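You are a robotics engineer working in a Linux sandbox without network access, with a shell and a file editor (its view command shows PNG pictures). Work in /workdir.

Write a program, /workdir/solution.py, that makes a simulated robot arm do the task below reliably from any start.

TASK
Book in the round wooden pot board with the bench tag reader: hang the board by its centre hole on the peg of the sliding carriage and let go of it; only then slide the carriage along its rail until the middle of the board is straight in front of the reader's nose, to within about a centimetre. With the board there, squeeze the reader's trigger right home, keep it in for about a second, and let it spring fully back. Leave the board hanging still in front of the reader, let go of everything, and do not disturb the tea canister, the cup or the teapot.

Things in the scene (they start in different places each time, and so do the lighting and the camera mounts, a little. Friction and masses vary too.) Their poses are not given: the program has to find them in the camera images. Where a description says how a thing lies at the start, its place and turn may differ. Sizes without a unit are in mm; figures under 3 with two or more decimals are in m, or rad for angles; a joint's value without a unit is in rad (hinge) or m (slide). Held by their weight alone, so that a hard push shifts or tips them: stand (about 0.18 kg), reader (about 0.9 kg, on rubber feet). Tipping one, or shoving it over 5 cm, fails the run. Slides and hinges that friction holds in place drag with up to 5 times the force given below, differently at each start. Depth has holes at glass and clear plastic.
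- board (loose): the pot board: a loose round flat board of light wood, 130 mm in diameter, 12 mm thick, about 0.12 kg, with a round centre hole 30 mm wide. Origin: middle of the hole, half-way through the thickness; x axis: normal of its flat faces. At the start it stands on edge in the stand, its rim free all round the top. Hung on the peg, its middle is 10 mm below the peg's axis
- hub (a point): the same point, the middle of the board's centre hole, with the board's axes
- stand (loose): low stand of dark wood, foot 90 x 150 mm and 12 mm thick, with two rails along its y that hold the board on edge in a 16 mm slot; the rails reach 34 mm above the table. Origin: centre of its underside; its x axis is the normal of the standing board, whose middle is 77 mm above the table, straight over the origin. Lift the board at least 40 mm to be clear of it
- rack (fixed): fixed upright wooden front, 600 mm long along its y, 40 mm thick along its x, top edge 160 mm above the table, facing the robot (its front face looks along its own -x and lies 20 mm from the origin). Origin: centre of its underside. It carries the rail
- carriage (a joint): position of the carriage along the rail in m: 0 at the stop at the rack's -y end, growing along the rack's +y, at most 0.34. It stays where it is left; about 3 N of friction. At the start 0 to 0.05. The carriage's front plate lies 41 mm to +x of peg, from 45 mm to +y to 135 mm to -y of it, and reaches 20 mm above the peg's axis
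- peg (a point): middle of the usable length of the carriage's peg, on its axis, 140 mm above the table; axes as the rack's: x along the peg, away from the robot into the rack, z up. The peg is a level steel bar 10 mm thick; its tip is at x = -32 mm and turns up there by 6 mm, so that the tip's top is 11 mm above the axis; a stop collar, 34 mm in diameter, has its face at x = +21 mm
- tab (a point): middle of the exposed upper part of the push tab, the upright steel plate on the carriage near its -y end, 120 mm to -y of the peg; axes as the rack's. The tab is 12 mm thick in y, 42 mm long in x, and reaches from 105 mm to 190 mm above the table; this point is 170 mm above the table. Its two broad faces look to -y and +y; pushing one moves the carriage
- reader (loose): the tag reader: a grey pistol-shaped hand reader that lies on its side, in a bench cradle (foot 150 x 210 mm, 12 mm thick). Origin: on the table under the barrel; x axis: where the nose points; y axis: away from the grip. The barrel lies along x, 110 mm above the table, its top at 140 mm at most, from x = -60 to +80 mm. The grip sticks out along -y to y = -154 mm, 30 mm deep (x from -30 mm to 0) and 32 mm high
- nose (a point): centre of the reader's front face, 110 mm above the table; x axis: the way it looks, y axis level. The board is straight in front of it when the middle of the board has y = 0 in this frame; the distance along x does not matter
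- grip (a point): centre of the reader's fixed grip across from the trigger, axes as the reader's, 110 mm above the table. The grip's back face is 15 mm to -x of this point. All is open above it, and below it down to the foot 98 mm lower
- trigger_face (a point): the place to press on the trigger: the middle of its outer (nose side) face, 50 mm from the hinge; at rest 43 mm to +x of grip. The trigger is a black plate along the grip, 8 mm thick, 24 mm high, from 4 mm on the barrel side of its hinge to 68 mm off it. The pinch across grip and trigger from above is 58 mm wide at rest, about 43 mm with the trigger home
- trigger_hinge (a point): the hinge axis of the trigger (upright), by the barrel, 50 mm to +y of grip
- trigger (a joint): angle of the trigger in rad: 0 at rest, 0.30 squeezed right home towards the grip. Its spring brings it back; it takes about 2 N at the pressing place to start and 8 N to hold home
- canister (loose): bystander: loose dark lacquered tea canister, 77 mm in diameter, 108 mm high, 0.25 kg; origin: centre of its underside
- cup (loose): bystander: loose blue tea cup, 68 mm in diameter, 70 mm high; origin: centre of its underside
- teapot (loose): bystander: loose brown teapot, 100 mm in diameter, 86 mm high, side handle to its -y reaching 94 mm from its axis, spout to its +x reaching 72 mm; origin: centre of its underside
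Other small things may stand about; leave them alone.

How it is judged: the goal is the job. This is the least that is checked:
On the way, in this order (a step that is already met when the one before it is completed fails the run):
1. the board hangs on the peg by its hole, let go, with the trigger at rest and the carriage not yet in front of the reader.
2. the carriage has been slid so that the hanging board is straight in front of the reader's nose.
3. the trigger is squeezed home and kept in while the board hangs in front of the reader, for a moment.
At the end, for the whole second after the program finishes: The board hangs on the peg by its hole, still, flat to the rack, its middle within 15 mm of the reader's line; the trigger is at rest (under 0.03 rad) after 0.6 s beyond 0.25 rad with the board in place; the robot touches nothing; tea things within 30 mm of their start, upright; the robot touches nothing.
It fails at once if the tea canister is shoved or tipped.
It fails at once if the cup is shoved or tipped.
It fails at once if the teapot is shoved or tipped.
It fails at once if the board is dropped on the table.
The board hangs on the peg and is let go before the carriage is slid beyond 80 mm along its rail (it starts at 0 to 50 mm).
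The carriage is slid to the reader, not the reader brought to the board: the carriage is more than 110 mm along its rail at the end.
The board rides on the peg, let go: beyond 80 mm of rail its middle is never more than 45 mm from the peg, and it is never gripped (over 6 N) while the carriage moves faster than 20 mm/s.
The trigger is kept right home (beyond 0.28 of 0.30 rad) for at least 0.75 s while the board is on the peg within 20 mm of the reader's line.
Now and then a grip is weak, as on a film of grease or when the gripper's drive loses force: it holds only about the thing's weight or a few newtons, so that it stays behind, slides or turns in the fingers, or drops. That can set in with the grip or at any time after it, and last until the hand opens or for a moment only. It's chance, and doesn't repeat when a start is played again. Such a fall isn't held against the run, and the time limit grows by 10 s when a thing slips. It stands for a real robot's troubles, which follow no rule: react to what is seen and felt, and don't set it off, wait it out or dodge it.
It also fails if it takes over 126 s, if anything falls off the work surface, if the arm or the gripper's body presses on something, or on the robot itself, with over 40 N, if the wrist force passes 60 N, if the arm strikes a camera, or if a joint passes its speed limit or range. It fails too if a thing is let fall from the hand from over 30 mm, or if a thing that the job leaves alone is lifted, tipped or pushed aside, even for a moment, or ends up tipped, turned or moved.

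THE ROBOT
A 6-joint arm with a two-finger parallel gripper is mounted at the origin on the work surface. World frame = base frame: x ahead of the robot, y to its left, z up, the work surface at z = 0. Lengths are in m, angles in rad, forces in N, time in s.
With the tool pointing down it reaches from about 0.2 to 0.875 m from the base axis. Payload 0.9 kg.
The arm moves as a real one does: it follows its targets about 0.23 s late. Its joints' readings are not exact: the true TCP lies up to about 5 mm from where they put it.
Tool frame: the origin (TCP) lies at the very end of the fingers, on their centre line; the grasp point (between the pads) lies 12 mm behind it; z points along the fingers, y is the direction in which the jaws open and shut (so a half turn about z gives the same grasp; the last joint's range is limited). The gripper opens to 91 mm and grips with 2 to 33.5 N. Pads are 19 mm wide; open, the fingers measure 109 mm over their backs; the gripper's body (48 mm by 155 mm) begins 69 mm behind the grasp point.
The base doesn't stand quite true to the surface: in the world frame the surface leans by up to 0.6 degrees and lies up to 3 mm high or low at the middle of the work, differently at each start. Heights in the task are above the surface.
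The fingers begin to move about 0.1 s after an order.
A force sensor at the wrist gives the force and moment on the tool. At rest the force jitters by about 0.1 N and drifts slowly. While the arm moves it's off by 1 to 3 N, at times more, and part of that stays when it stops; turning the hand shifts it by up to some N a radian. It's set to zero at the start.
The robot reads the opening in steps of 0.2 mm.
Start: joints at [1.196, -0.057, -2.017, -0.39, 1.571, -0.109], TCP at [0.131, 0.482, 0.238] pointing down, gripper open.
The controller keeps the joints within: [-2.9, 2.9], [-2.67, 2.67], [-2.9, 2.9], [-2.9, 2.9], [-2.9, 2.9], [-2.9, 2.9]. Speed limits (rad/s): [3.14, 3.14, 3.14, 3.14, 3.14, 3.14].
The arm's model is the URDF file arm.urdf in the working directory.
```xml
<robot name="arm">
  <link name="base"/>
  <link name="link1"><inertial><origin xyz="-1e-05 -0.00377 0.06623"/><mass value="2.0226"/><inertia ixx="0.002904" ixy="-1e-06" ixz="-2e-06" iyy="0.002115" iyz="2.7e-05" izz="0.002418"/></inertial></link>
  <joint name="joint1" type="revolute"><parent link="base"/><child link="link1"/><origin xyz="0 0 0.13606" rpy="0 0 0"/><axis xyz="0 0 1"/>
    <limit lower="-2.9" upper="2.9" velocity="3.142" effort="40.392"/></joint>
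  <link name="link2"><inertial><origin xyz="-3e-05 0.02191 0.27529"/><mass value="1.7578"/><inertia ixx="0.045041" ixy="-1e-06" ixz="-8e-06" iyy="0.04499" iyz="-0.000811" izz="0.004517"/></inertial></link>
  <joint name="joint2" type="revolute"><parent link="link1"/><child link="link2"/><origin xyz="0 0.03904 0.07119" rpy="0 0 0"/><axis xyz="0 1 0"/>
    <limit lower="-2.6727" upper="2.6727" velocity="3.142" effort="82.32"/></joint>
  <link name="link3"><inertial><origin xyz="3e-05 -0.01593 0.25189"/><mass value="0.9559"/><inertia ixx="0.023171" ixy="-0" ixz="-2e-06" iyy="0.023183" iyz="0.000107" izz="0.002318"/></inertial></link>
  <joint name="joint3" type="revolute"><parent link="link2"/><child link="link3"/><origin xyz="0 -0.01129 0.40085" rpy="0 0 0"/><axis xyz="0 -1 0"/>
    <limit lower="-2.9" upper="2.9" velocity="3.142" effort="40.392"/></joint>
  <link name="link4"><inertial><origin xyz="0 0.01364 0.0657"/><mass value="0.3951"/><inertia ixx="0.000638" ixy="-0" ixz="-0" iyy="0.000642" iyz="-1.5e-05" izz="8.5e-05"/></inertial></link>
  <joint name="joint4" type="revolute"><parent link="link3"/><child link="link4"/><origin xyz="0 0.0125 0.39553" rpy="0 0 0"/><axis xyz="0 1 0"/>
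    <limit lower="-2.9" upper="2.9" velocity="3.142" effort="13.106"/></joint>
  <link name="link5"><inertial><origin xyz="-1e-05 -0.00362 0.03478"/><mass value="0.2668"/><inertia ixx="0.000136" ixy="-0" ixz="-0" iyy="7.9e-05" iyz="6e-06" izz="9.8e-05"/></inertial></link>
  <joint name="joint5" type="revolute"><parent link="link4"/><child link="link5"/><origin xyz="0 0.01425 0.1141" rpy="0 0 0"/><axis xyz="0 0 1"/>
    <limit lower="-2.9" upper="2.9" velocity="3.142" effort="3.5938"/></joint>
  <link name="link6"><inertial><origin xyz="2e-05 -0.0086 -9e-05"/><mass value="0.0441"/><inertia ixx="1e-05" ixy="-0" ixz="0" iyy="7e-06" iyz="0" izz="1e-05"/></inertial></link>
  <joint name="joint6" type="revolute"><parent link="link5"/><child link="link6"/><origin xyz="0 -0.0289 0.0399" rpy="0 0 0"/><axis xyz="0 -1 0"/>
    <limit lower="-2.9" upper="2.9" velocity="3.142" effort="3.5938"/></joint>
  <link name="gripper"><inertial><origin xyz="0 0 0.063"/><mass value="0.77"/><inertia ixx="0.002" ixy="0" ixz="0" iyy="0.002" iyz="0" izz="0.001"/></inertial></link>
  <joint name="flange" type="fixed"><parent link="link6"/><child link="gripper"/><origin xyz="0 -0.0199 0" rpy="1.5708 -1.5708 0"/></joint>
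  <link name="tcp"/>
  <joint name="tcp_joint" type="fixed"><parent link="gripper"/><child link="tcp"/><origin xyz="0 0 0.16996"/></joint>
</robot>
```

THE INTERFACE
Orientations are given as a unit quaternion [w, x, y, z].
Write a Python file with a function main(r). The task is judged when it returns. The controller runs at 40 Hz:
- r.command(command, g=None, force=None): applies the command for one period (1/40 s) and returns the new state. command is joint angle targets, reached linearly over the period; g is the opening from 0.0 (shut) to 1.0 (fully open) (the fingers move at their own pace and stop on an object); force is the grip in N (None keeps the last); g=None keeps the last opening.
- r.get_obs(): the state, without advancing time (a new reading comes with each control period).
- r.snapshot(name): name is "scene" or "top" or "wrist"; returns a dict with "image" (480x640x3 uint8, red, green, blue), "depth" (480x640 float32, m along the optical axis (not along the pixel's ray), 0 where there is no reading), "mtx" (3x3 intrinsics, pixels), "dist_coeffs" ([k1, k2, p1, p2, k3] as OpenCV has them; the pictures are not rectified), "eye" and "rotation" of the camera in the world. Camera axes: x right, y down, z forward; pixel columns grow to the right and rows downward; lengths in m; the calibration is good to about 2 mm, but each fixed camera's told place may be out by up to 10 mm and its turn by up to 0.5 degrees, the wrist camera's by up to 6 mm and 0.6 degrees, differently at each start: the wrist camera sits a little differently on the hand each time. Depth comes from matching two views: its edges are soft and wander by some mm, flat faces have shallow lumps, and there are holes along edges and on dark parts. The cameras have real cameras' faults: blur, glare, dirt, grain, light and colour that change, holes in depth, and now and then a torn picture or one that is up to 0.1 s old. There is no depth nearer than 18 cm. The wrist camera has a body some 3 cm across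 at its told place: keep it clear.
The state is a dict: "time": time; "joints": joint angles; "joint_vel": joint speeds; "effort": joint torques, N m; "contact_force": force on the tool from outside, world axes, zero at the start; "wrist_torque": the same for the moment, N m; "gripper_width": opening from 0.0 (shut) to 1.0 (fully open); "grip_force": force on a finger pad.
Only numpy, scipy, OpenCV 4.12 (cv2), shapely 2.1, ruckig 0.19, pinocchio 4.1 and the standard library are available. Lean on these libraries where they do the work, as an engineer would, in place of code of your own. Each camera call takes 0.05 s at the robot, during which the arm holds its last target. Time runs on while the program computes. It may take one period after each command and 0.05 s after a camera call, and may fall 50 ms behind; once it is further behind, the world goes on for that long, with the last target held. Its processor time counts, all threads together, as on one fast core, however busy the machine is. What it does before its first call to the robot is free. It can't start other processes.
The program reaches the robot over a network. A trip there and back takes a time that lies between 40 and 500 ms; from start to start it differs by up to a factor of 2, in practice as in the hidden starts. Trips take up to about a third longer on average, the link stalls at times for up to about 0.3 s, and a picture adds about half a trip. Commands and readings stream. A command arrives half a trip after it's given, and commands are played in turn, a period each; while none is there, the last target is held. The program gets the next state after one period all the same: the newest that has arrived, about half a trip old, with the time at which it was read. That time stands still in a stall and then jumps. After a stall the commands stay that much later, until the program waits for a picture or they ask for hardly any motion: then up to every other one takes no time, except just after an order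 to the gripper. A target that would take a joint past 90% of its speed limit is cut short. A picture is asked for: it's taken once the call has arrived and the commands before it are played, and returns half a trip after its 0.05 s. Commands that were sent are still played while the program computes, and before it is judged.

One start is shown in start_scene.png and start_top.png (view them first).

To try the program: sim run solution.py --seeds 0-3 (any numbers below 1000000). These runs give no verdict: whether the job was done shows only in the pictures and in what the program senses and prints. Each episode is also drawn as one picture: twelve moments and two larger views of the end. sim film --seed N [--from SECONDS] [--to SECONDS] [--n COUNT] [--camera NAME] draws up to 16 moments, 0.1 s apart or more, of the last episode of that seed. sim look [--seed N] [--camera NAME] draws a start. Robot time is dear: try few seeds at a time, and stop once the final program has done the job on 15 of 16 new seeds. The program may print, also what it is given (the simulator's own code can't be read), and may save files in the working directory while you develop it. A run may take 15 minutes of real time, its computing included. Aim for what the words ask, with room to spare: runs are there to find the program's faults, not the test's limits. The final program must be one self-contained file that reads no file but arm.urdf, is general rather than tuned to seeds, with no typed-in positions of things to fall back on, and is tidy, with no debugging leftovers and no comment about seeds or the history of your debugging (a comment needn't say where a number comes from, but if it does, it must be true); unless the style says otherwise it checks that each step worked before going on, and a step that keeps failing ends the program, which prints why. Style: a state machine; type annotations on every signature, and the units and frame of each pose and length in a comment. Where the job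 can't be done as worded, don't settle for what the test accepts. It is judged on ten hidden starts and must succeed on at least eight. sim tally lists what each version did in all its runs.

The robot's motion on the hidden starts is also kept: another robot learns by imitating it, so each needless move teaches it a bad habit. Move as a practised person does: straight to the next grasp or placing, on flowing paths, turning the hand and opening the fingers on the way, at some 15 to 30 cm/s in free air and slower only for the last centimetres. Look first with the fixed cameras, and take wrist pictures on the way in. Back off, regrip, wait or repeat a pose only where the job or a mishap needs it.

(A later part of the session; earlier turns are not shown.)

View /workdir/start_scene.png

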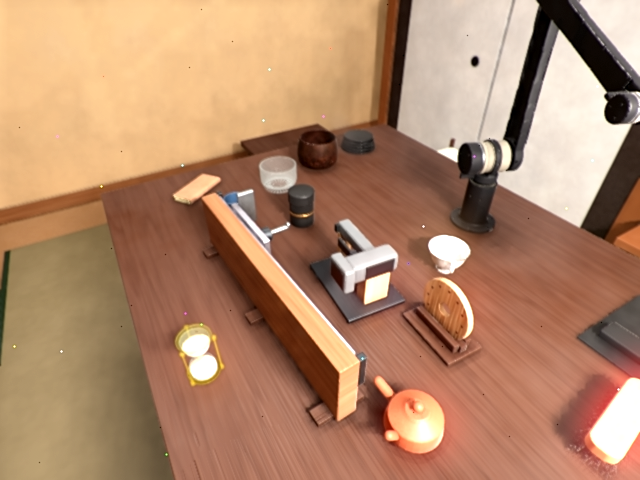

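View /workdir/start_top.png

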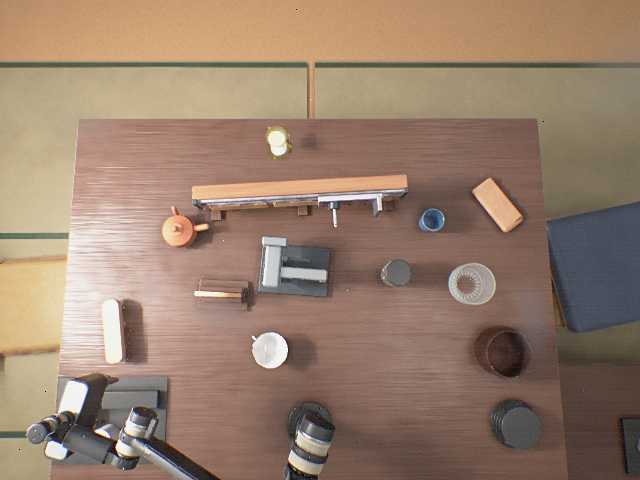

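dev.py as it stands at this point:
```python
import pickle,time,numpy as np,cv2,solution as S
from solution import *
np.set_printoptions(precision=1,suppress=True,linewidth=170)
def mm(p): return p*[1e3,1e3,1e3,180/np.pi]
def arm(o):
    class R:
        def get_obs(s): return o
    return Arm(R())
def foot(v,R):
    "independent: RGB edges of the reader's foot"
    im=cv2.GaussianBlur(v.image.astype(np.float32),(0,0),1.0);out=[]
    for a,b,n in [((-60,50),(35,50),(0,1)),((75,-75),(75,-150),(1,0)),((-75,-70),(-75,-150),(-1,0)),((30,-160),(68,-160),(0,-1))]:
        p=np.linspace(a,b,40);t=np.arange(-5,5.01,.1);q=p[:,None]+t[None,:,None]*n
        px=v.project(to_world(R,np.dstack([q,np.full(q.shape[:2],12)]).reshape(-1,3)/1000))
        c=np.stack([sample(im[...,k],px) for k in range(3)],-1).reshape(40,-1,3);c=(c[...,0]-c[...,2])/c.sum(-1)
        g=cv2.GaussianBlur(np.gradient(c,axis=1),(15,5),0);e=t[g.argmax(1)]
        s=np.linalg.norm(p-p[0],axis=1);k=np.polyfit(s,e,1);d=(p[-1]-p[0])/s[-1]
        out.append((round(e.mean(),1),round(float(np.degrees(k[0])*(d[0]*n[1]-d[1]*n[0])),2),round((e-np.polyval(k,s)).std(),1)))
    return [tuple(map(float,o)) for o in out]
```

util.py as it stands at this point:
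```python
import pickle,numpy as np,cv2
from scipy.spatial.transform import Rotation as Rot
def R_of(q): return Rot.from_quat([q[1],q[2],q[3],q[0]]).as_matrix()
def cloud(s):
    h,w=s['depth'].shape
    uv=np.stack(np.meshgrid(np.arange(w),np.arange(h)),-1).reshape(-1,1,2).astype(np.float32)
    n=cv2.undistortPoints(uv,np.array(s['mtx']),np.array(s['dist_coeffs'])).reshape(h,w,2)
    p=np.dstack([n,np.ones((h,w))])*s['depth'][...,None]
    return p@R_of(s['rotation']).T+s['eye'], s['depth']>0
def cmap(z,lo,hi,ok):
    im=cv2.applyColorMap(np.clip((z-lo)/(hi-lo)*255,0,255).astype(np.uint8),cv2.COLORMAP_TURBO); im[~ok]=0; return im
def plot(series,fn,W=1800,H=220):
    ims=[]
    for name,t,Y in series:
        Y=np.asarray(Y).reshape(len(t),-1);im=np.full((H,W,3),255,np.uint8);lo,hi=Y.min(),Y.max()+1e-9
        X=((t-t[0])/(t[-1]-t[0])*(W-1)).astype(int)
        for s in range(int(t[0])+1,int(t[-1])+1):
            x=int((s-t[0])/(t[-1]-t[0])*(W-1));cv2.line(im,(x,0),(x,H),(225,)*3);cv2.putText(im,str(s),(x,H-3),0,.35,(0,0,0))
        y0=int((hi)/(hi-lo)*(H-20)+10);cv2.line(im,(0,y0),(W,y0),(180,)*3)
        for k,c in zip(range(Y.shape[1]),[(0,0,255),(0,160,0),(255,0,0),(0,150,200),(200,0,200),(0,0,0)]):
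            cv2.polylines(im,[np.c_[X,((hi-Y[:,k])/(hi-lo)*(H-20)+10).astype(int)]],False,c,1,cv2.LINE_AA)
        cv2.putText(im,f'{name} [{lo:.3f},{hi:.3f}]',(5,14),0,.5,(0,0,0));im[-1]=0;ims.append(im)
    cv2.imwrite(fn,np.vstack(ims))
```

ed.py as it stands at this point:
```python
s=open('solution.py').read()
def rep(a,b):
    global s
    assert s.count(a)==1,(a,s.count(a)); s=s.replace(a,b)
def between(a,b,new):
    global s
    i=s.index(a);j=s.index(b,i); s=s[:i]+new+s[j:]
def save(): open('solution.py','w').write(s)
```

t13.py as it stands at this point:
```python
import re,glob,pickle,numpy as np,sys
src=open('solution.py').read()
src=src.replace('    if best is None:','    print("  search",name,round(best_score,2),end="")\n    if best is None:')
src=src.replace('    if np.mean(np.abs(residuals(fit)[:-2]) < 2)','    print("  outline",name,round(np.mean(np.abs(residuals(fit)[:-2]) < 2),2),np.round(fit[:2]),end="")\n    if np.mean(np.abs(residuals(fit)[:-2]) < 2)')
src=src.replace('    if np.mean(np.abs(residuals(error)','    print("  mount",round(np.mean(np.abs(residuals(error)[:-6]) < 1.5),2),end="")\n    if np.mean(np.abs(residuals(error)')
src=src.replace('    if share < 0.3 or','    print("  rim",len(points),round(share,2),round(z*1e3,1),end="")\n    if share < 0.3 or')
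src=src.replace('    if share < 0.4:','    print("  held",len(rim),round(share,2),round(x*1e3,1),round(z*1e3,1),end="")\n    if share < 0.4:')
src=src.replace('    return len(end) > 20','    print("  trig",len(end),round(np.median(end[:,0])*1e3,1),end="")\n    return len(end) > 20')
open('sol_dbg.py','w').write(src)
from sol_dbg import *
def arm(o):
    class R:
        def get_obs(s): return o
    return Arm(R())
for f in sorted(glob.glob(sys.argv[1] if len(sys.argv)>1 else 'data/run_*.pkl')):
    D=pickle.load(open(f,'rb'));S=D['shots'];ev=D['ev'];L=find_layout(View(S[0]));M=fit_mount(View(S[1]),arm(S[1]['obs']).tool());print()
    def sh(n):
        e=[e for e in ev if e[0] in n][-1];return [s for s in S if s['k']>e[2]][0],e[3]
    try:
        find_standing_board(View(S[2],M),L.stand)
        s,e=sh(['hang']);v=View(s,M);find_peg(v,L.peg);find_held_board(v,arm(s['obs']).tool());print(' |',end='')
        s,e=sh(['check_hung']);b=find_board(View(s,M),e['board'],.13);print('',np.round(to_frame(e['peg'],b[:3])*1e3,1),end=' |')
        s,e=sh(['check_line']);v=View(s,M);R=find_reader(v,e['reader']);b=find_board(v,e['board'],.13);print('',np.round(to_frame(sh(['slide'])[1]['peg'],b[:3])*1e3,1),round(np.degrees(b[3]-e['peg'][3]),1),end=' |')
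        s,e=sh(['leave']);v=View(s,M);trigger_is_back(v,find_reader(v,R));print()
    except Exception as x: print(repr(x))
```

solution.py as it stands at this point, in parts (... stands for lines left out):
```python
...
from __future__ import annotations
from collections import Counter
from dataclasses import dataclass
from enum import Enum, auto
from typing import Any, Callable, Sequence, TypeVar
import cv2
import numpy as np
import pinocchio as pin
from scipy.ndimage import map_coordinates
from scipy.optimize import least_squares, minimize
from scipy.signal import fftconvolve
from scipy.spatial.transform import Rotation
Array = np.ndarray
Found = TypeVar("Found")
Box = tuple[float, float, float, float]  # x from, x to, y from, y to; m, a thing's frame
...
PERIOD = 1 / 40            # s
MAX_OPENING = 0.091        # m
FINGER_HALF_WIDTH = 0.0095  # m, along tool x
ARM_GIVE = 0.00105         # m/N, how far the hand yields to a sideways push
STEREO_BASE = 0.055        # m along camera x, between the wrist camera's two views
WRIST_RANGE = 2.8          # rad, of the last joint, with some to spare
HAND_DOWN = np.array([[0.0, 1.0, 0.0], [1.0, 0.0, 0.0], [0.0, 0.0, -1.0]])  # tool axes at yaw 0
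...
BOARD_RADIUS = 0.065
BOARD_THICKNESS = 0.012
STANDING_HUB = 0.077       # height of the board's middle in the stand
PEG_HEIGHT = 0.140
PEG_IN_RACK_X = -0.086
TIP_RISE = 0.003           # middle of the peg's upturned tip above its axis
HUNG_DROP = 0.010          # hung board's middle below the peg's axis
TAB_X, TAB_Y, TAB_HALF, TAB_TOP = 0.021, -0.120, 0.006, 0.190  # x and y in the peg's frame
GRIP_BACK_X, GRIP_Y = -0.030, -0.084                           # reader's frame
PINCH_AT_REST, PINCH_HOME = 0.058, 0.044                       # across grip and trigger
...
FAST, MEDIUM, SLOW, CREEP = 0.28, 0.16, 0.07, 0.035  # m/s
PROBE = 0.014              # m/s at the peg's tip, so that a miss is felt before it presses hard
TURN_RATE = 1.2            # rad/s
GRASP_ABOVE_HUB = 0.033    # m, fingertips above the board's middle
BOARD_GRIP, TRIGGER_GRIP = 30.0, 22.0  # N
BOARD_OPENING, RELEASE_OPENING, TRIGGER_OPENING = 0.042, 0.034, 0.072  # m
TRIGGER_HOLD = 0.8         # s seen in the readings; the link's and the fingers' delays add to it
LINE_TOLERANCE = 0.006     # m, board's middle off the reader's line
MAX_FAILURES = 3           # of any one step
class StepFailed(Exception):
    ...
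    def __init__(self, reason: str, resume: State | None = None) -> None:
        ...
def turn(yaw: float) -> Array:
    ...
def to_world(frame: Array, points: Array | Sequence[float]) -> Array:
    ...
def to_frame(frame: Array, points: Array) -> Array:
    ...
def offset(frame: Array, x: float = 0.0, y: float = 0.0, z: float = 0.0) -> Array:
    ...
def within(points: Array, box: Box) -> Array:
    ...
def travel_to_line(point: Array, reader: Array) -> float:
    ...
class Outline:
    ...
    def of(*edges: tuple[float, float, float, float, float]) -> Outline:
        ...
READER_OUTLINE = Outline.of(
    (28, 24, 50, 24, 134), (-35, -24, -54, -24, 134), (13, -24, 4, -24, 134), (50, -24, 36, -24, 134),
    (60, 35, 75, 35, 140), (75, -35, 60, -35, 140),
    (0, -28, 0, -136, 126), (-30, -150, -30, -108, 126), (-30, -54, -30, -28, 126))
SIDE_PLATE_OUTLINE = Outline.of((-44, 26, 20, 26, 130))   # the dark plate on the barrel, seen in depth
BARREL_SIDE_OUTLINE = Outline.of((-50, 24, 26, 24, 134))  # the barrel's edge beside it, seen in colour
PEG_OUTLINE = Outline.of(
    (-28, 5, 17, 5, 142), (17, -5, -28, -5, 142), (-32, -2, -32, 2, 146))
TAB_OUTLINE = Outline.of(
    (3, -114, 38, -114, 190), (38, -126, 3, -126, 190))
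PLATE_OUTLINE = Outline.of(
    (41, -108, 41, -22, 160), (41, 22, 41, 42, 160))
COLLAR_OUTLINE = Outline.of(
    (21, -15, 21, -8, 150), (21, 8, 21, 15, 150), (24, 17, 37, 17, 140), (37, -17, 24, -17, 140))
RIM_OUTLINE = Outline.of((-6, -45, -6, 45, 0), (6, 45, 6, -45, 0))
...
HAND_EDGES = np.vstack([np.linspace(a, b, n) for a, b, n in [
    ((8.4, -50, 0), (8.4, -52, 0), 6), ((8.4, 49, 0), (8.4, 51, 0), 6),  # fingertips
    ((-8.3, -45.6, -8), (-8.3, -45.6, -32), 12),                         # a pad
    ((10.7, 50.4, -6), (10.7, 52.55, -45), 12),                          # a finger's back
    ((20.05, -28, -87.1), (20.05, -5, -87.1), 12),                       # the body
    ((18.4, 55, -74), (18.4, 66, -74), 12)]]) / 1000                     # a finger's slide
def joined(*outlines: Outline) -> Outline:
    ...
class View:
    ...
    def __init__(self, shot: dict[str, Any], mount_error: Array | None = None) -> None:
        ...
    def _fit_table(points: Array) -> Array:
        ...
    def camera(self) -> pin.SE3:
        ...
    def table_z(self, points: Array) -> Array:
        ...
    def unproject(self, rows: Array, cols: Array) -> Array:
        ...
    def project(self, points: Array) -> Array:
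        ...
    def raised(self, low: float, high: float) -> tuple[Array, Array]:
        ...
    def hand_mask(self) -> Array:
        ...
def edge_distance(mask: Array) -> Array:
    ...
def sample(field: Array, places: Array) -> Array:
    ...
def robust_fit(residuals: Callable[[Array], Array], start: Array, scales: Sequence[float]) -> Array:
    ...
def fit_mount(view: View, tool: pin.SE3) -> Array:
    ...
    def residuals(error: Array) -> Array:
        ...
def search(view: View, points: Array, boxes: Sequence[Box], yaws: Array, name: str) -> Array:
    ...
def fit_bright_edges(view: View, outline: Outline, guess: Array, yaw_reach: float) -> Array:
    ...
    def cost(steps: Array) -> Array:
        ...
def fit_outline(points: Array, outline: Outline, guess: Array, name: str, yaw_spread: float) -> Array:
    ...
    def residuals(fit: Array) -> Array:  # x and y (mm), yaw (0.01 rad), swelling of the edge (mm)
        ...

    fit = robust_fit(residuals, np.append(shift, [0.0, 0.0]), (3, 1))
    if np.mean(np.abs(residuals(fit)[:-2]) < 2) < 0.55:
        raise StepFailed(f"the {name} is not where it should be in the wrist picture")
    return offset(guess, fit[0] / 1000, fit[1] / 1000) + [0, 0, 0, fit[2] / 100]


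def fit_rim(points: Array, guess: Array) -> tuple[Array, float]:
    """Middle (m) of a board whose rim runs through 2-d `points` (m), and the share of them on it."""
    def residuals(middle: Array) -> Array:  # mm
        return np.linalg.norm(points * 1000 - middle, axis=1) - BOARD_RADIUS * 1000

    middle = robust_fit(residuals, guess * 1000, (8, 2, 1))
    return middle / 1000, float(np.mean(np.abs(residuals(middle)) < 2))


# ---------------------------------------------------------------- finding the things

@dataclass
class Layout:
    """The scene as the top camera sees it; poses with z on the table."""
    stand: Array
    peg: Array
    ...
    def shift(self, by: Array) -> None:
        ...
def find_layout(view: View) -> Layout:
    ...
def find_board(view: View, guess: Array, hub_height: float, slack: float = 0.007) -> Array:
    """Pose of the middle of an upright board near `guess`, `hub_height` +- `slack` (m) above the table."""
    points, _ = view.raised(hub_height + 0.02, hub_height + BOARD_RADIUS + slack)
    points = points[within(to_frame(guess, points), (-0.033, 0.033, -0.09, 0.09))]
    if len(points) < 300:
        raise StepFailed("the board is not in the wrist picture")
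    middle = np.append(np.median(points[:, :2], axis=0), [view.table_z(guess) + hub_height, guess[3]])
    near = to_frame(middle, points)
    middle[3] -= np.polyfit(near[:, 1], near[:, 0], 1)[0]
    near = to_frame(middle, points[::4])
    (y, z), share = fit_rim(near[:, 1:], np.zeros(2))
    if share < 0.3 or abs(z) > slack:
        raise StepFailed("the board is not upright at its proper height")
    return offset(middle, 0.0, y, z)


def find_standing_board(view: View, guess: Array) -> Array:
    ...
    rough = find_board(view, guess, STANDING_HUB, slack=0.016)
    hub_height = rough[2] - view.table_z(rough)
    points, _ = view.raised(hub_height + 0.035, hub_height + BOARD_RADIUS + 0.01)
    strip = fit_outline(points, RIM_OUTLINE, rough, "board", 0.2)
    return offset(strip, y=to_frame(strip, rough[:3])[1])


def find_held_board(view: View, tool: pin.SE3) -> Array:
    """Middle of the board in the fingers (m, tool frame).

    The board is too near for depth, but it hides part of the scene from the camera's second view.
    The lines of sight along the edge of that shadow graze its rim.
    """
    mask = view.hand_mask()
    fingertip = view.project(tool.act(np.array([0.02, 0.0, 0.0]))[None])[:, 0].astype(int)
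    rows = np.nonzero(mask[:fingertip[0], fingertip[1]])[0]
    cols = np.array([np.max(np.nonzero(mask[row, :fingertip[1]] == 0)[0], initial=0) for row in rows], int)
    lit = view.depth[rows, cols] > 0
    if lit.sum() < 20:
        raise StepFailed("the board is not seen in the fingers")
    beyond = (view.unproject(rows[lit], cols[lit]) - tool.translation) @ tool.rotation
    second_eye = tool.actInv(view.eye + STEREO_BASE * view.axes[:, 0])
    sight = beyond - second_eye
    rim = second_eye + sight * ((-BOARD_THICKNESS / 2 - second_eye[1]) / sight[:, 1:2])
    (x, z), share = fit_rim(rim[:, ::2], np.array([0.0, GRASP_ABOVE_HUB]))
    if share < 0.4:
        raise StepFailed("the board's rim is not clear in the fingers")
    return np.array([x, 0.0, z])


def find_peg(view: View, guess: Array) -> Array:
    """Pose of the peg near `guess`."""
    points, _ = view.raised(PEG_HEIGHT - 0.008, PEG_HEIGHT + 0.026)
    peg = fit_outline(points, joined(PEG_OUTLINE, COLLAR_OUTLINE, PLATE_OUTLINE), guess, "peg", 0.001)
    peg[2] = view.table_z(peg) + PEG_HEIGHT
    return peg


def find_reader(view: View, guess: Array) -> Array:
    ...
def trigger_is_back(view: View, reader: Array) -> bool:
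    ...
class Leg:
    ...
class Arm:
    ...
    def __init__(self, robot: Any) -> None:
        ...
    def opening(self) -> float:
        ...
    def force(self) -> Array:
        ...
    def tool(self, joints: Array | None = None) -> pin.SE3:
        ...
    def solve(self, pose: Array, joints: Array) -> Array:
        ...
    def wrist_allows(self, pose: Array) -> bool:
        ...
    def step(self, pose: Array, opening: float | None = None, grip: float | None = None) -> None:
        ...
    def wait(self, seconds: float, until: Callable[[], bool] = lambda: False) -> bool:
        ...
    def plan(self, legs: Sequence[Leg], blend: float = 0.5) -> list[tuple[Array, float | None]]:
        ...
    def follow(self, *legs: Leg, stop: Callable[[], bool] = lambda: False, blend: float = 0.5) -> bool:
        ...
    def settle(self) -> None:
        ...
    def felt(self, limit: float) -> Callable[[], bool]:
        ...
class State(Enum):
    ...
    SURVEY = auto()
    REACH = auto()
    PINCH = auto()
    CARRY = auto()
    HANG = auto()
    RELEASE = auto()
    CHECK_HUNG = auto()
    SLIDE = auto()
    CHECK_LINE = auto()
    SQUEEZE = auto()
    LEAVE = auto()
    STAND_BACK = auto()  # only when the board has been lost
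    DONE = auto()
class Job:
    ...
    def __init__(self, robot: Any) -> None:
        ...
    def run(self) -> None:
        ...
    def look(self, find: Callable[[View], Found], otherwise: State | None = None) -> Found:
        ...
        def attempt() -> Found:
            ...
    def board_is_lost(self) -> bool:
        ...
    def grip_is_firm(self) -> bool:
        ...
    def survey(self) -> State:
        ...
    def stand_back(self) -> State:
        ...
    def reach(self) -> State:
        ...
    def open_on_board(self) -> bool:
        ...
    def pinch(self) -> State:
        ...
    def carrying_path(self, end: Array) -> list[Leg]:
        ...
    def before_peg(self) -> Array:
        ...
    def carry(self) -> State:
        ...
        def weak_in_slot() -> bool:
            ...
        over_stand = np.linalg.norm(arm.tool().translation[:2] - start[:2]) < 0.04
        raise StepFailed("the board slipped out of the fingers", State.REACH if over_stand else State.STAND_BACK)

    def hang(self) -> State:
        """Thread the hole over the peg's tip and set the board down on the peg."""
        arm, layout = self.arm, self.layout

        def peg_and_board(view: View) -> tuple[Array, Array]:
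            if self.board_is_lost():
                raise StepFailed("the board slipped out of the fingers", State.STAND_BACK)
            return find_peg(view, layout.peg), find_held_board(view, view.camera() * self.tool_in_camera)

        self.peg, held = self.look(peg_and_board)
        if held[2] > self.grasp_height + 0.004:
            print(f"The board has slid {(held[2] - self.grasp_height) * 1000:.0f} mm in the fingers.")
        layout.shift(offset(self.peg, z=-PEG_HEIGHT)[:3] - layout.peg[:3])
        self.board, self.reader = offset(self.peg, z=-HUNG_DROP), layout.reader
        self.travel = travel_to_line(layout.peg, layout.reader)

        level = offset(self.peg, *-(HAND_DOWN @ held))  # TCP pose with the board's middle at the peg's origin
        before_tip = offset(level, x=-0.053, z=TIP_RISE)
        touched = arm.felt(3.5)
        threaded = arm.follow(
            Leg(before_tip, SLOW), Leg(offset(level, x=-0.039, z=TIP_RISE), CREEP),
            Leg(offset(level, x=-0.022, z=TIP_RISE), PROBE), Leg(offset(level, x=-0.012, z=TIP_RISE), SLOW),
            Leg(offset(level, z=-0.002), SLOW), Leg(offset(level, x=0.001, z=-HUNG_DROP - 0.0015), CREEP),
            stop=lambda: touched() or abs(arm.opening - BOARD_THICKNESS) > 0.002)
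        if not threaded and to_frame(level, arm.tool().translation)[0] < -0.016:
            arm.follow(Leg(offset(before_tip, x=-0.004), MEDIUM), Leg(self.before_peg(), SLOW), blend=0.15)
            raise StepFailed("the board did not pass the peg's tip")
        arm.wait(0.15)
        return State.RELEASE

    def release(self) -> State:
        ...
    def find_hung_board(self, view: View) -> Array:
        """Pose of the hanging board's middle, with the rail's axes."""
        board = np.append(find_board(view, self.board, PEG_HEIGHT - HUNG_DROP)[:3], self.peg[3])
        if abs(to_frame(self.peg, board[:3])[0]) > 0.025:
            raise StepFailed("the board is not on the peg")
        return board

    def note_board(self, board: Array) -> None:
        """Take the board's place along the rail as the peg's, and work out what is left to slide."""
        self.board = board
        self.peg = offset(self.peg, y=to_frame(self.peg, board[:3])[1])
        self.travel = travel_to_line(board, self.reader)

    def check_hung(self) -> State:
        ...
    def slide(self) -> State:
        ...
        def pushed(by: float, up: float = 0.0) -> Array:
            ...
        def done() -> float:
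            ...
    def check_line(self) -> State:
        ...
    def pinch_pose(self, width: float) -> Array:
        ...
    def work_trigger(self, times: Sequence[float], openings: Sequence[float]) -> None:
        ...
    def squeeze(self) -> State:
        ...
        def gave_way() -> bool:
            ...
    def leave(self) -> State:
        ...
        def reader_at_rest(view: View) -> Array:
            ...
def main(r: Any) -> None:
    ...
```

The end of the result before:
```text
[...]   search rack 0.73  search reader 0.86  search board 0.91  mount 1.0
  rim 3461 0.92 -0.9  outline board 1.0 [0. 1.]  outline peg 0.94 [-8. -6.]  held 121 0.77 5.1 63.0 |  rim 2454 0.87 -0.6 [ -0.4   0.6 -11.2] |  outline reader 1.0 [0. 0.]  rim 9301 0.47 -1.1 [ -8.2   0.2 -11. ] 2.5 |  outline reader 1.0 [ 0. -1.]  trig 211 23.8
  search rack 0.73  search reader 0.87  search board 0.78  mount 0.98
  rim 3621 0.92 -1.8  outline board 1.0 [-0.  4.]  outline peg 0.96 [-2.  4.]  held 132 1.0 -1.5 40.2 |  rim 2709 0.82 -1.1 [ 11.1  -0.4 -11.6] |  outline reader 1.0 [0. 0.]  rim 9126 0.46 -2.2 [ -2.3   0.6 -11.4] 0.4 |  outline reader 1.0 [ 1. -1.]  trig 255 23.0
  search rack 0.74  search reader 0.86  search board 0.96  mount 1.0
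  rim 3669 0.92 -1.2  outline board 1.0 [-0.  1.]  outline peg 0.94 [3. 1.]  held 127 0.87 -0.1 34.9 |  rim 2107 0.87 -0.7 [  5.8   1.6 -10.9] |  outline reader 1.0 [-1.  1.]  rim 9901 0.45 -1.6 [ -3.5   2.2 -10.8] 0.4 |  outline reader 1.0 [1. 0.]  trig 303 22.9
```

```bash
cd /workdir; cat > t14.py <<'E'
from dev import *
from util import cmap
import glob
ims=[]
for f in ['3468_12738','3546_12527','3555_12750']:
    D=pickle.load(open(f'data/run_{f}.pkl','rb'));S_=D['shots'];M=fit_mount(View(S_[1]),arm(S_[1]['obs']).tool())
    e=[e for e in D['ev'] if e[0]=='hang'][-1];s=[s for s in S_ if s['k']>e[2]][0];v=View(s,M)
    got=[];fr=S.fit_rim;S.fit_rim=lambda p,g:(got.append(p),fr(p,g))[1];c=find_held_board(v,arm(s['obs']).tool());S.fit_rim=fr
    im=np.zeros((480,640,3),np.uint8);cv2.circle(im,(int(200+c[0]*4e3),int(200+c[2]*4e3)),260,(90,90,90))
    for x,z in got[0]: cv2.circle(im,(int(200+x*4e3),int(200+z*4e3)),1,(0,255,0),-1)
    ims.append(np.hstack([s['image'][...,::-1],cmap(s['depth'],.15,.42,s['depth']>0),im]))
cv2.imwrite('m.png',np.vstack(ims))
E
python3 t14.py
```

View /workdir/m.png

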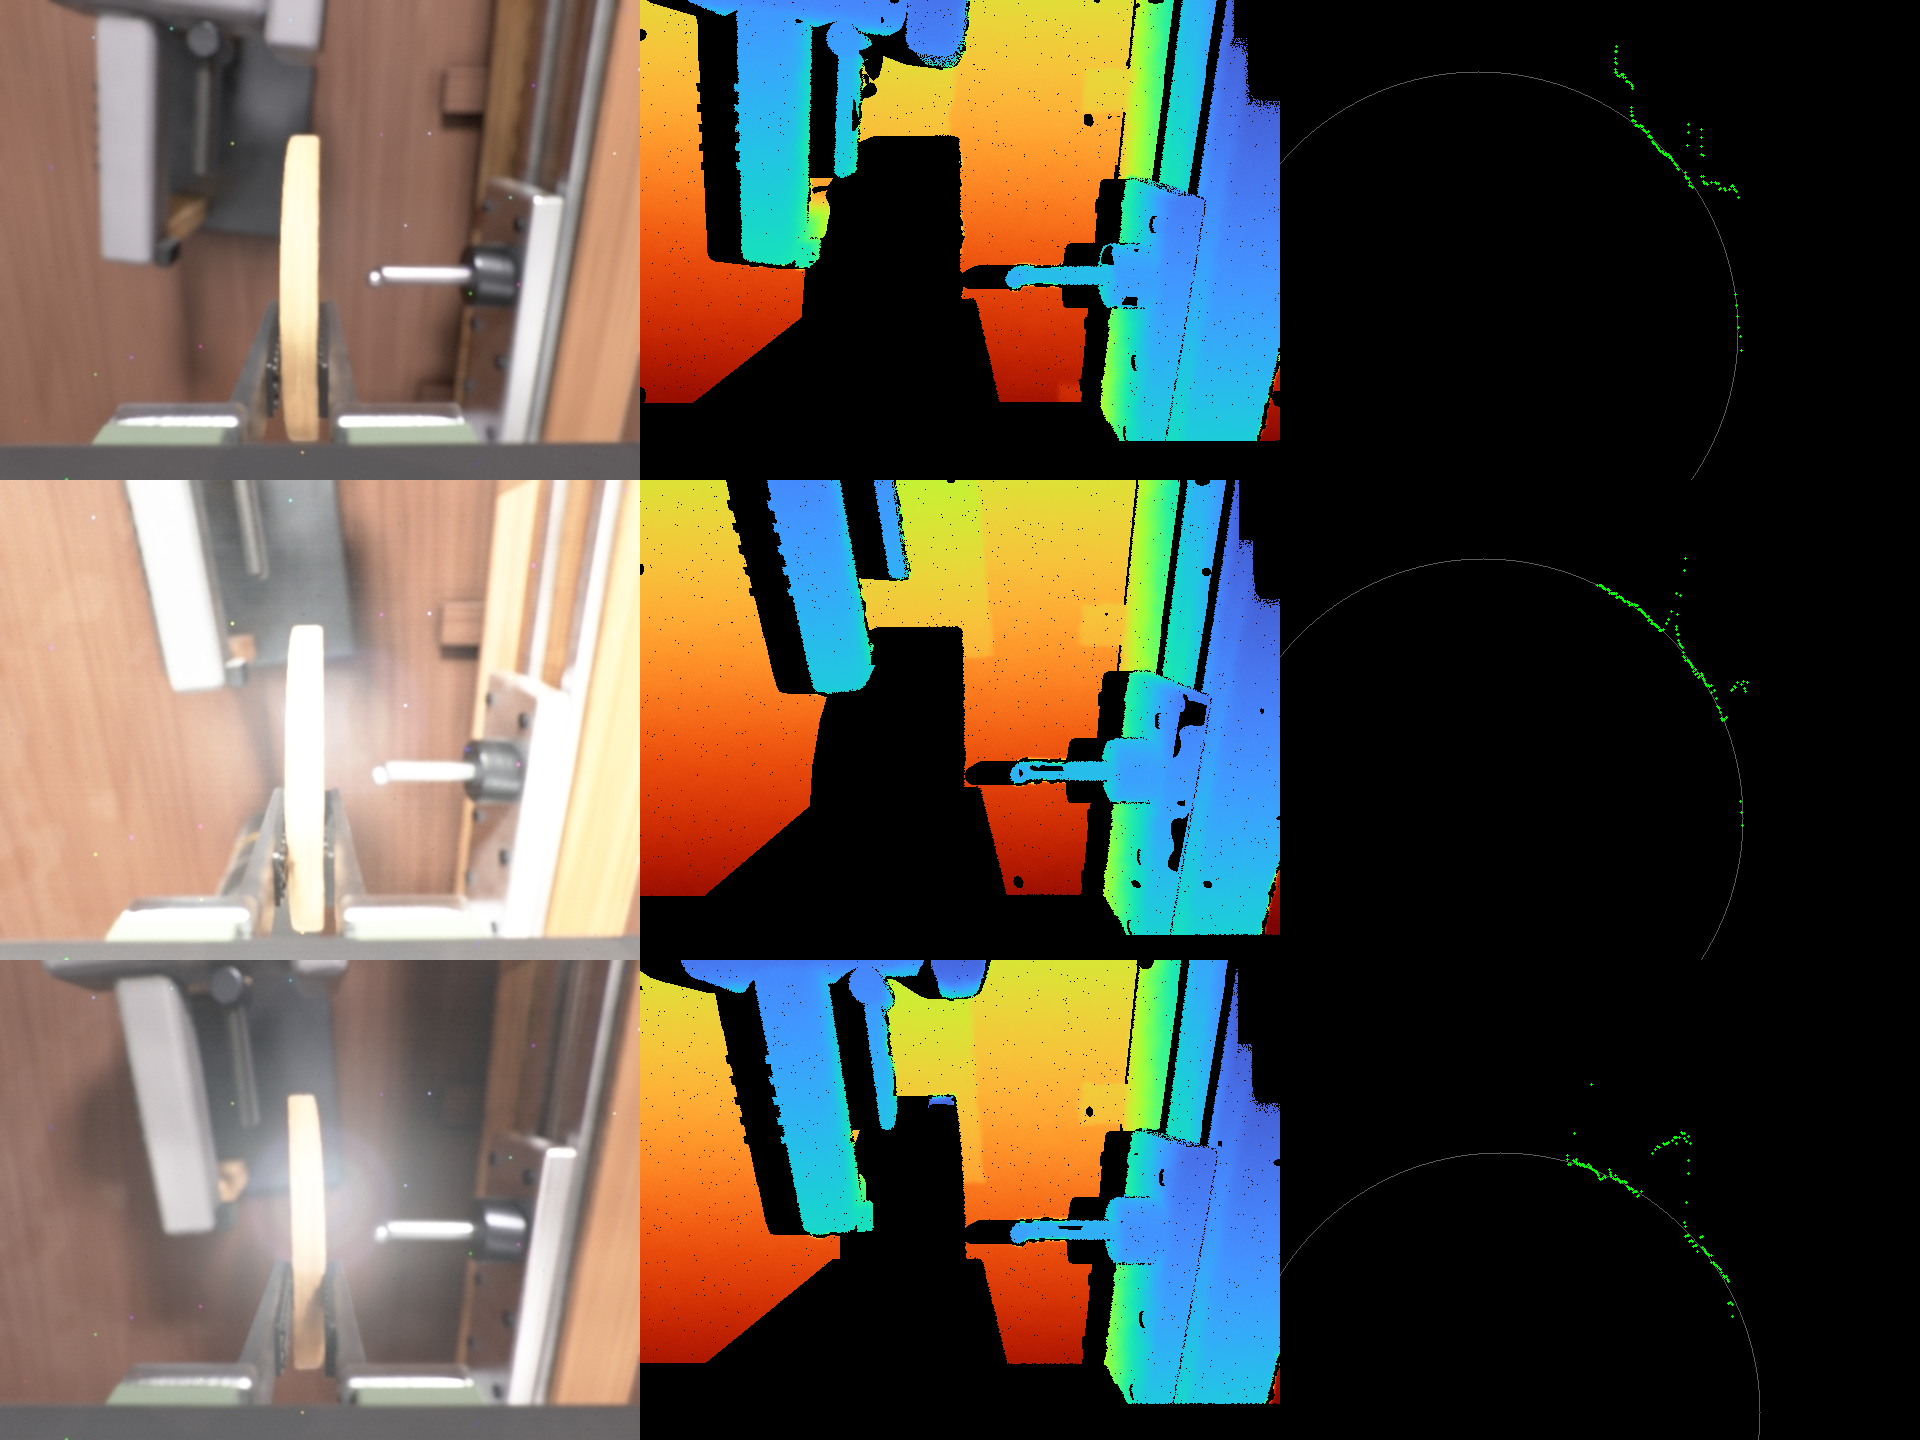

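```bash
cd /workdir; python3 - <<'E'
from ed import *
between("def fit_rim(","# ---------------------------------------------------------------- finding",'''def fit_rim(points: Array, guess: Array, scales: Sequence[float]) -> tuple[Array, float]:
    """Middle (m) of a board whose rim runs through 2-d `points` (m), and the share of them on it."""
    def residuals(middle: Array) -> Array:  # mm, as are `scales`
        return np.linalg.norm(points * 1000 - middle, axis=1) - BOARD_RADIUS * 1000

    middle = robust_fit(residuals, guess * 1000, scales)
    return middle / 1000, float(np.mean(np.abs(residuals(middle)) < 2))


''')
rep('''    near = to_frame(middle, points[::4])
    (y, z), share = fit_rim(near[:, 1:], np.zeros(2))
    if share < 0.3 or''','''    near = to_frame(middle, points[np.argsort(-points[:, 2])])
    highest = np.unique(np.round(near[:, 1] * 1000), return_index=True)[1]  # in each mm across the board
    (y, z), share = fit_rim(near[highest, 1:], np.zeros(2), (8, 2, 1))
    if share < 0.4 or''')
between("def find_held_board(","def find_peg(",'''def find_held_board(view: View, tool: pin.SE3) -> Array | None:
    """Middle of the board in the fingers (m, tool frame), or None if its rim is not clear.

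    The board is too near for depth, but it hides part of the scene from the camera's second view.
    The lines of sight along the edge of that shadow graze its rim. Where something else has left
    a hole in the depth too, they pass outside the rim; they never pass inside it.
    """
    mask = view.hand_mask()
    end_row, col = view.project(tool.act(np.array([0.02, 0.0, 0.0]))[None])[:, 0].astype(int)  # by the fingertips
    rows = np.nonzero(mask[:end_row, col])[0]
    cols = np.array([np.max(np.nonzero(mask[row, :col] == 0)[0], initial=0) for row in rows], int)
    lit = view.depth[rows, cols] > 0
    if lit.sum() < 20:
        return None
    beyond = (view.unproject(rows[lit], cols[lit]) - tool.translation) @ tool.rotation
    second_eye = tool.actInv(view.eye + STEREO_BASE * view.axes[:, 0])
    sight = beyond - second_eye
    rim = (second_eye + sight * ((-BOARD_THICKNESS / 2 - second_eye[1]) / sight[:, 1:2]))[:, ::2]
    middles = np.mgrid[-15:16, 22:68].reshape(2, -1).T / 1000
    outside = (np.linalg.norm(rim - middles[:, None], axis=2) - BOARD_RADIUS) * 1000  # mm
    best = middles[np.argmax((np.exp(-outside ** 2 / 2) - 2 * (outside < -2)).sum(axis=1))]
    (x, z), share = fit_rim(rim, best, (0.7,))
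    return np.array([x, 0.0, z]) if share > 0.3 else None


''')
rep("def peg_and_board(view: View) -> tuple[Array, Array]:","def peg_and_board(view: View) -> tuple[Array, Array | None]:")
rep("""        if held[2] > self""","""        if held is None:
            print("The board's rim is not clear; threading it by feel, as it was grasped.")
            held = np.array([0.0, 0.0, self.grasp_height])
        elif held[2] > self""")
between("        board = np.append(find_board(view, self.board","    def note_board",'''        return np.append(find_board(view, self.board, PEG_HEIGHT - HUNG_DROP)[:3], self.peg[3])

''')
rep("self.grasp_height + 0.004","self.grasp_height + 0.005")
save()
E
sed -i "s/'    if share < 0.3 or'/'    if share < 0.4 or'/; s/\\\\n    if share < 0.3 or'/\\\\n    if share < 0.4 or'/; s/replace('    if share < 0.4:'/replace('    return np.array([x, 0.0, z]) if'/; s/\\\\n    if share < 0.4:')/\\\\n    return np.array([x, 0.0, z]) if')/" t13.py; python3 t13.py | grep rim
```

```text
  rim 3786 1.0 1.5  outline board 1.0 [0. 5.]  outline peg 0.91 [ 1. -0.]  held 131 0.94 0.9 32.0 |  rim 2444 0.7 2.1 [ 6.7  1.7 -8.7] |  outline reader 1.0 [-1.  1.]  rim 10227 1.0 2.2 [-1.4  3.3 -5.5] 0.2 |  outline reader 1.0 [1. 0.]  trig 308 23.6
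  rim 3218 0.95 0.3  outline board 1.0 [-0.  7.]  outline peg 0.9 [ 7. -1.]  held 118 1.0 -1.8 40.3 |  rim 2470 0.84 1.0 [ 4.8  1.9 -8.9] |  outline reader 0.96 [-0.  1.]  rim 8945 1.0 0.2 [-4.4  2.5 -9.3] 0.0 |  outline reader 1.0 [ 1. -1.]  trig 259 23.3
  rim 3785 1.0 0.3  outline board 1.0 [ 0. -4.]  outline peg 0.99 [  8. -15.]  held 129 1.0 -0.5 37.0 |  rim 2627 0.78 1.0 [ 7.9  1.4 -9.2] |  outline reader 0.99 [-0.  1.]  rim 9198 1.0 0.4 [-2.  -3.4 -8.8] 0.0 |  outline reader 1.0 [ 1. -1.]  trig 282 23.1
  rim 3645 1.0 0.5  outline board 1.0 [-0. -2.]  outline peg 0.85 [ 2. -1.]  held 125 1.0 -0.6 33.6 |  rim 2291 0.83 1.2 [ 4.8  1.3 -9.1] |  outline reader 0.99 [-0.  1.]  rim 9552 0.99 0.9 [-2.6  3.2 -7.6] 0.5 |  outline reader 1.0 [ 0. -2.]  trig 327 23.9
  rim 3275 1.0 0.9  outline board 1.0 [ 0. -4.]  outline peg 1.0 [-7. -5.]  held 133 0.95 1.9 35.9 |  rim 2715 0.68 2.3 [14.1  0.7 -8.2] |  outline reader 1.0 [0. 1.]  rim 9526 1.0 1.8 [-2.3 -3.1 -6.9] 0.0 |  outline reader 0.99 [ 0. -0.]  trig 260 23.3
  rim 3713 1.0 -0.0  outline board 1.0 [-0. -4.]  outline peg 0.9 [-2.  4.]  held 112 0.53 -0.5 32.9 |  rim 2480 0.79 -0.1 [  5.1   0.3 -10.5] |  outline reader 1.0 [-1.  1.]  rim 9425 1.0 0.2 [-3.5  2.8 -8.8] 0.2 |  outline reader 0.99 [ 1. -0.]  trig 289 22.9
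  rim 3364 0.99 0.5  outline board 1.0 [-0. -6.]  outline peg 0.98 [-5. -2.]  held 126 0.84 0.7 34.5 |  rim 2458 0.73 1.1 [ 6.5  1.4 -8.7] |  outline reader 0.99 [-1.  1.]  rim 9020 1.0 0.6 [-3.8  2.2 -7.7] 0.5 |  outline reader 1.0 [ 0. -0.]  trig 332 23.6
  rim 3461 1.0 0.4  outline board 1.0 [0. 1.]  outline peg 0.94 [-8. -6.]  held 121 0.77 5.2 63.1 |  rim 2454 0.78 0.9 [-0.4  0.4 -9.7] |  outline reader 1.0 [0. 0.]  rim 9301 0.99 0.7 [-8.2  0.2 -9.2] 2.5 |  outline reader 1.0 [ 0. -1.]  trig 211 23.8
  rim 3621 0.99 -0.4  outline board 1.0 [-0.  0.]  outline peg 0.96 [-2.  4.]  held 132 1.0 -1.5 40.2 |  rim 2709 0.71 0.3 [ 11.   -1.  -10.2] |  outline reader 1.0 [0. 0.]  rim 9126 1.0 -0.3 [-2.3  0.8 -9.5] 0.4 |  outline reader 1.0 [ 1. -1.]  trig 255 23.0
  rim 3669 0.99 0.1  outline board 1.0 [-0.  3.]  outline peg 0.94 [3. 1.]  held 127 0.87 -0.2 34.9 |  rim 2107 0.71 0.5 [ 5.8  0.8 -9.7] |  outline reader 1.0 [-1.  1.]  rim 9901 1.0 0.4 [-3.5  2.1 -8.8] 0.4 |  outline reader 1.0 [1. 0.]  trig 303 22.9
```

```bash
cd /workdir; sim run solution.py --seeds 100-107
```

```text
seed 100: ran (27.26 s, 0.16 s of it while the program computed)
  peaks (forces smoothed over 0.04 s; joint_speed as a share of its limit): {'wrist_N': 6.62, 'joint_speed': 0.21}
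  printed:
    The trigger was home, at a pinch of 44.4 mm.
    The trigger is back, and the board is -3.4 mm off the reader's line.
    Booked in after 25.8 s.
seed 101: ran (29.3 s, 0.22 s of it while the program computed)
  peaks (forces smoothed over 0.04 s; joint_speed as a share of its limit): {'wrist_N': 14.53, 'joint_speed': 0.26}
  printed:
    The trigger was home, at a pinch of 44.2 mm.
    The trigger is back, and the board is -0.1 mm off the reader's line.
    Booked in after 27.8 s.
seed 102: ran (29.63 s, 0.23 s of it while the program computed)
  peaks (forces smoothed over 0.04 s; joint_speed as a share of its limit): {'wrist_N': 8.64, 'joint_speed': 0.25}
  printed:
    The trigger was home, at a pinch of 44.2 mm.
    The trigger is back, and the board is 2.2 mm off the reader's line.
    Booked in after 28.2 s.
seed 103: ran (28.28 s, 0.24 s of it while the program computed)
  peaks (forces smoothed over 0.04 s; joint_speed as a share of its limit): {'wrist_N': 17.21, 'joint_speed': 0.38}
  printed:
    The trigger was home, at a pinch of 44.0 mm.
    The trigger is back, and the board is 1.9 mm off the reader's line.
    Booked in after 26.9 s.
seed 104: ran (47.85 s)
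  peaks (forces smoothed over 0.04 s; joint_speed as a share of its limit): {'wrist_N': 32.44, 'joint_speed': 0.32}
  printed:
    23.1 s, CHECK_LINE: the board is 43 mm off the reader's line
    31.6 s, CHECK_LINE: the board is 49 mm off the reader's line
    39.0 s, CHECK_LINE: the board is 48 mm off the reader's line
    46.4 s, CHECK_LINE: the board is 48 mm off the reader's line
    Giving up: CHECK_LINE keeps failing, because the board is 48 mm off the reader's line.
seed 105: ran (29.39 s, 0.17 s of it while the program computed)
  peaks (forces smoothed over 0.04 s; joint_speed as a share of its limit): {'wrist_N': 14.82, 'joint_speed': 0.34}
  printed:
    The board has slid 10 mm in the fingers.
    The trigger was home, at a pinch of 44.2 mm.
    The trigger is back, and the board is 0.7 mm off the reader's line.
    Booked in after 27.9 s.
seed 106: ran (28.34 s, 0.2 s of it while the program computed)
  peaks (forces smoothed over 0.04 s; joint_speed as a share of its limit): {'wrist_N': 16.3, 'joint_speed': 0.29}
  printed:
    The trigger was home, at a pinch of 44.2 mm.
    The trigger is back, and the board is -3.4 mm off the reader's line.
    Booked in after 26.9 s.
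seed 107: ran (29.47 s, 0.23 s of it while the program computed)
  peaks (forces smoothed over 0.04 s; joint_speed as a share of its limit): {'wrist_N': 9.74, 'joint_speed': 0.33}
  printed:
    The trigger was home, at a pinch of 44.6 mm.
    The trigger is back, and the board is 2.9 mm off the reader's line.
    Booked in after 28.0 s.
seed 100 drawn, picture: /workdir/pics/film_35_100.png
seed 101 drawn, picture: /workdir/pics/film_35_101.png
seed 102 drawn, picture: /workdir/pics/film_35_102.png
seed 103 drawn, picture: /workdir/pics/film_35_103.png
seed 104 drawn, picture: /workdir/pics/film_35_104.png
seed 105 drawn, picture: /workdir/pics/film_35_105.png
seed 106 drawn, picture: /workdir/pics/film_35_106.png
seed 107 drawn, picture: /workdir/pics/film_35_107.png
8 run
```

View /workdir/pics/film_35_104.png

```bash
cd /workdir; sim film --seed 104 --from 15 --to 23 --n 16 --camera wrist
```

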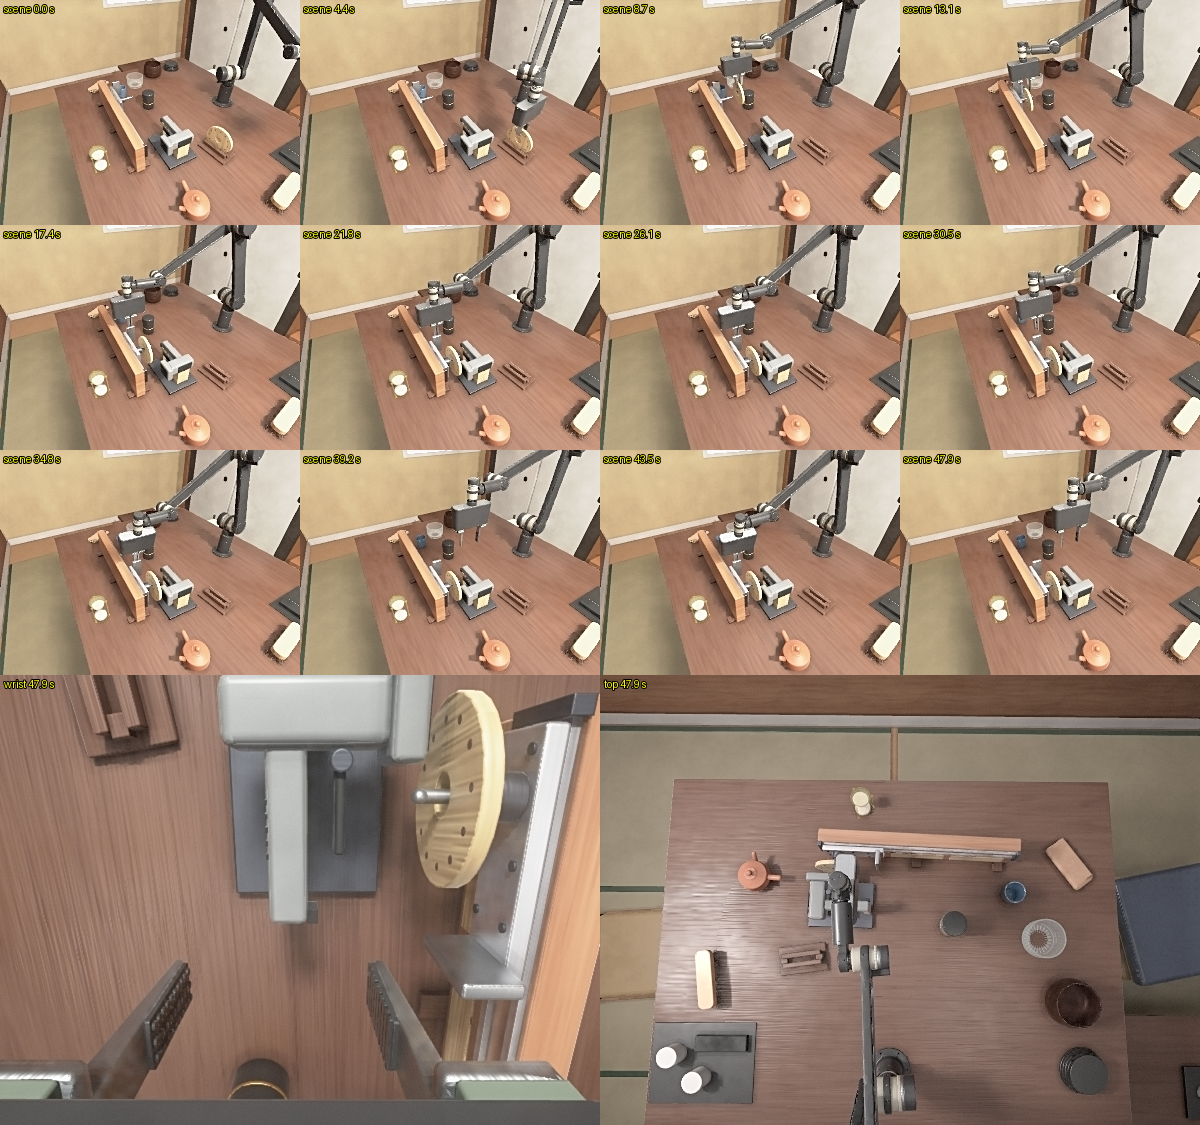

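```text
picture: /workdir/pics/part_1_104.png
```

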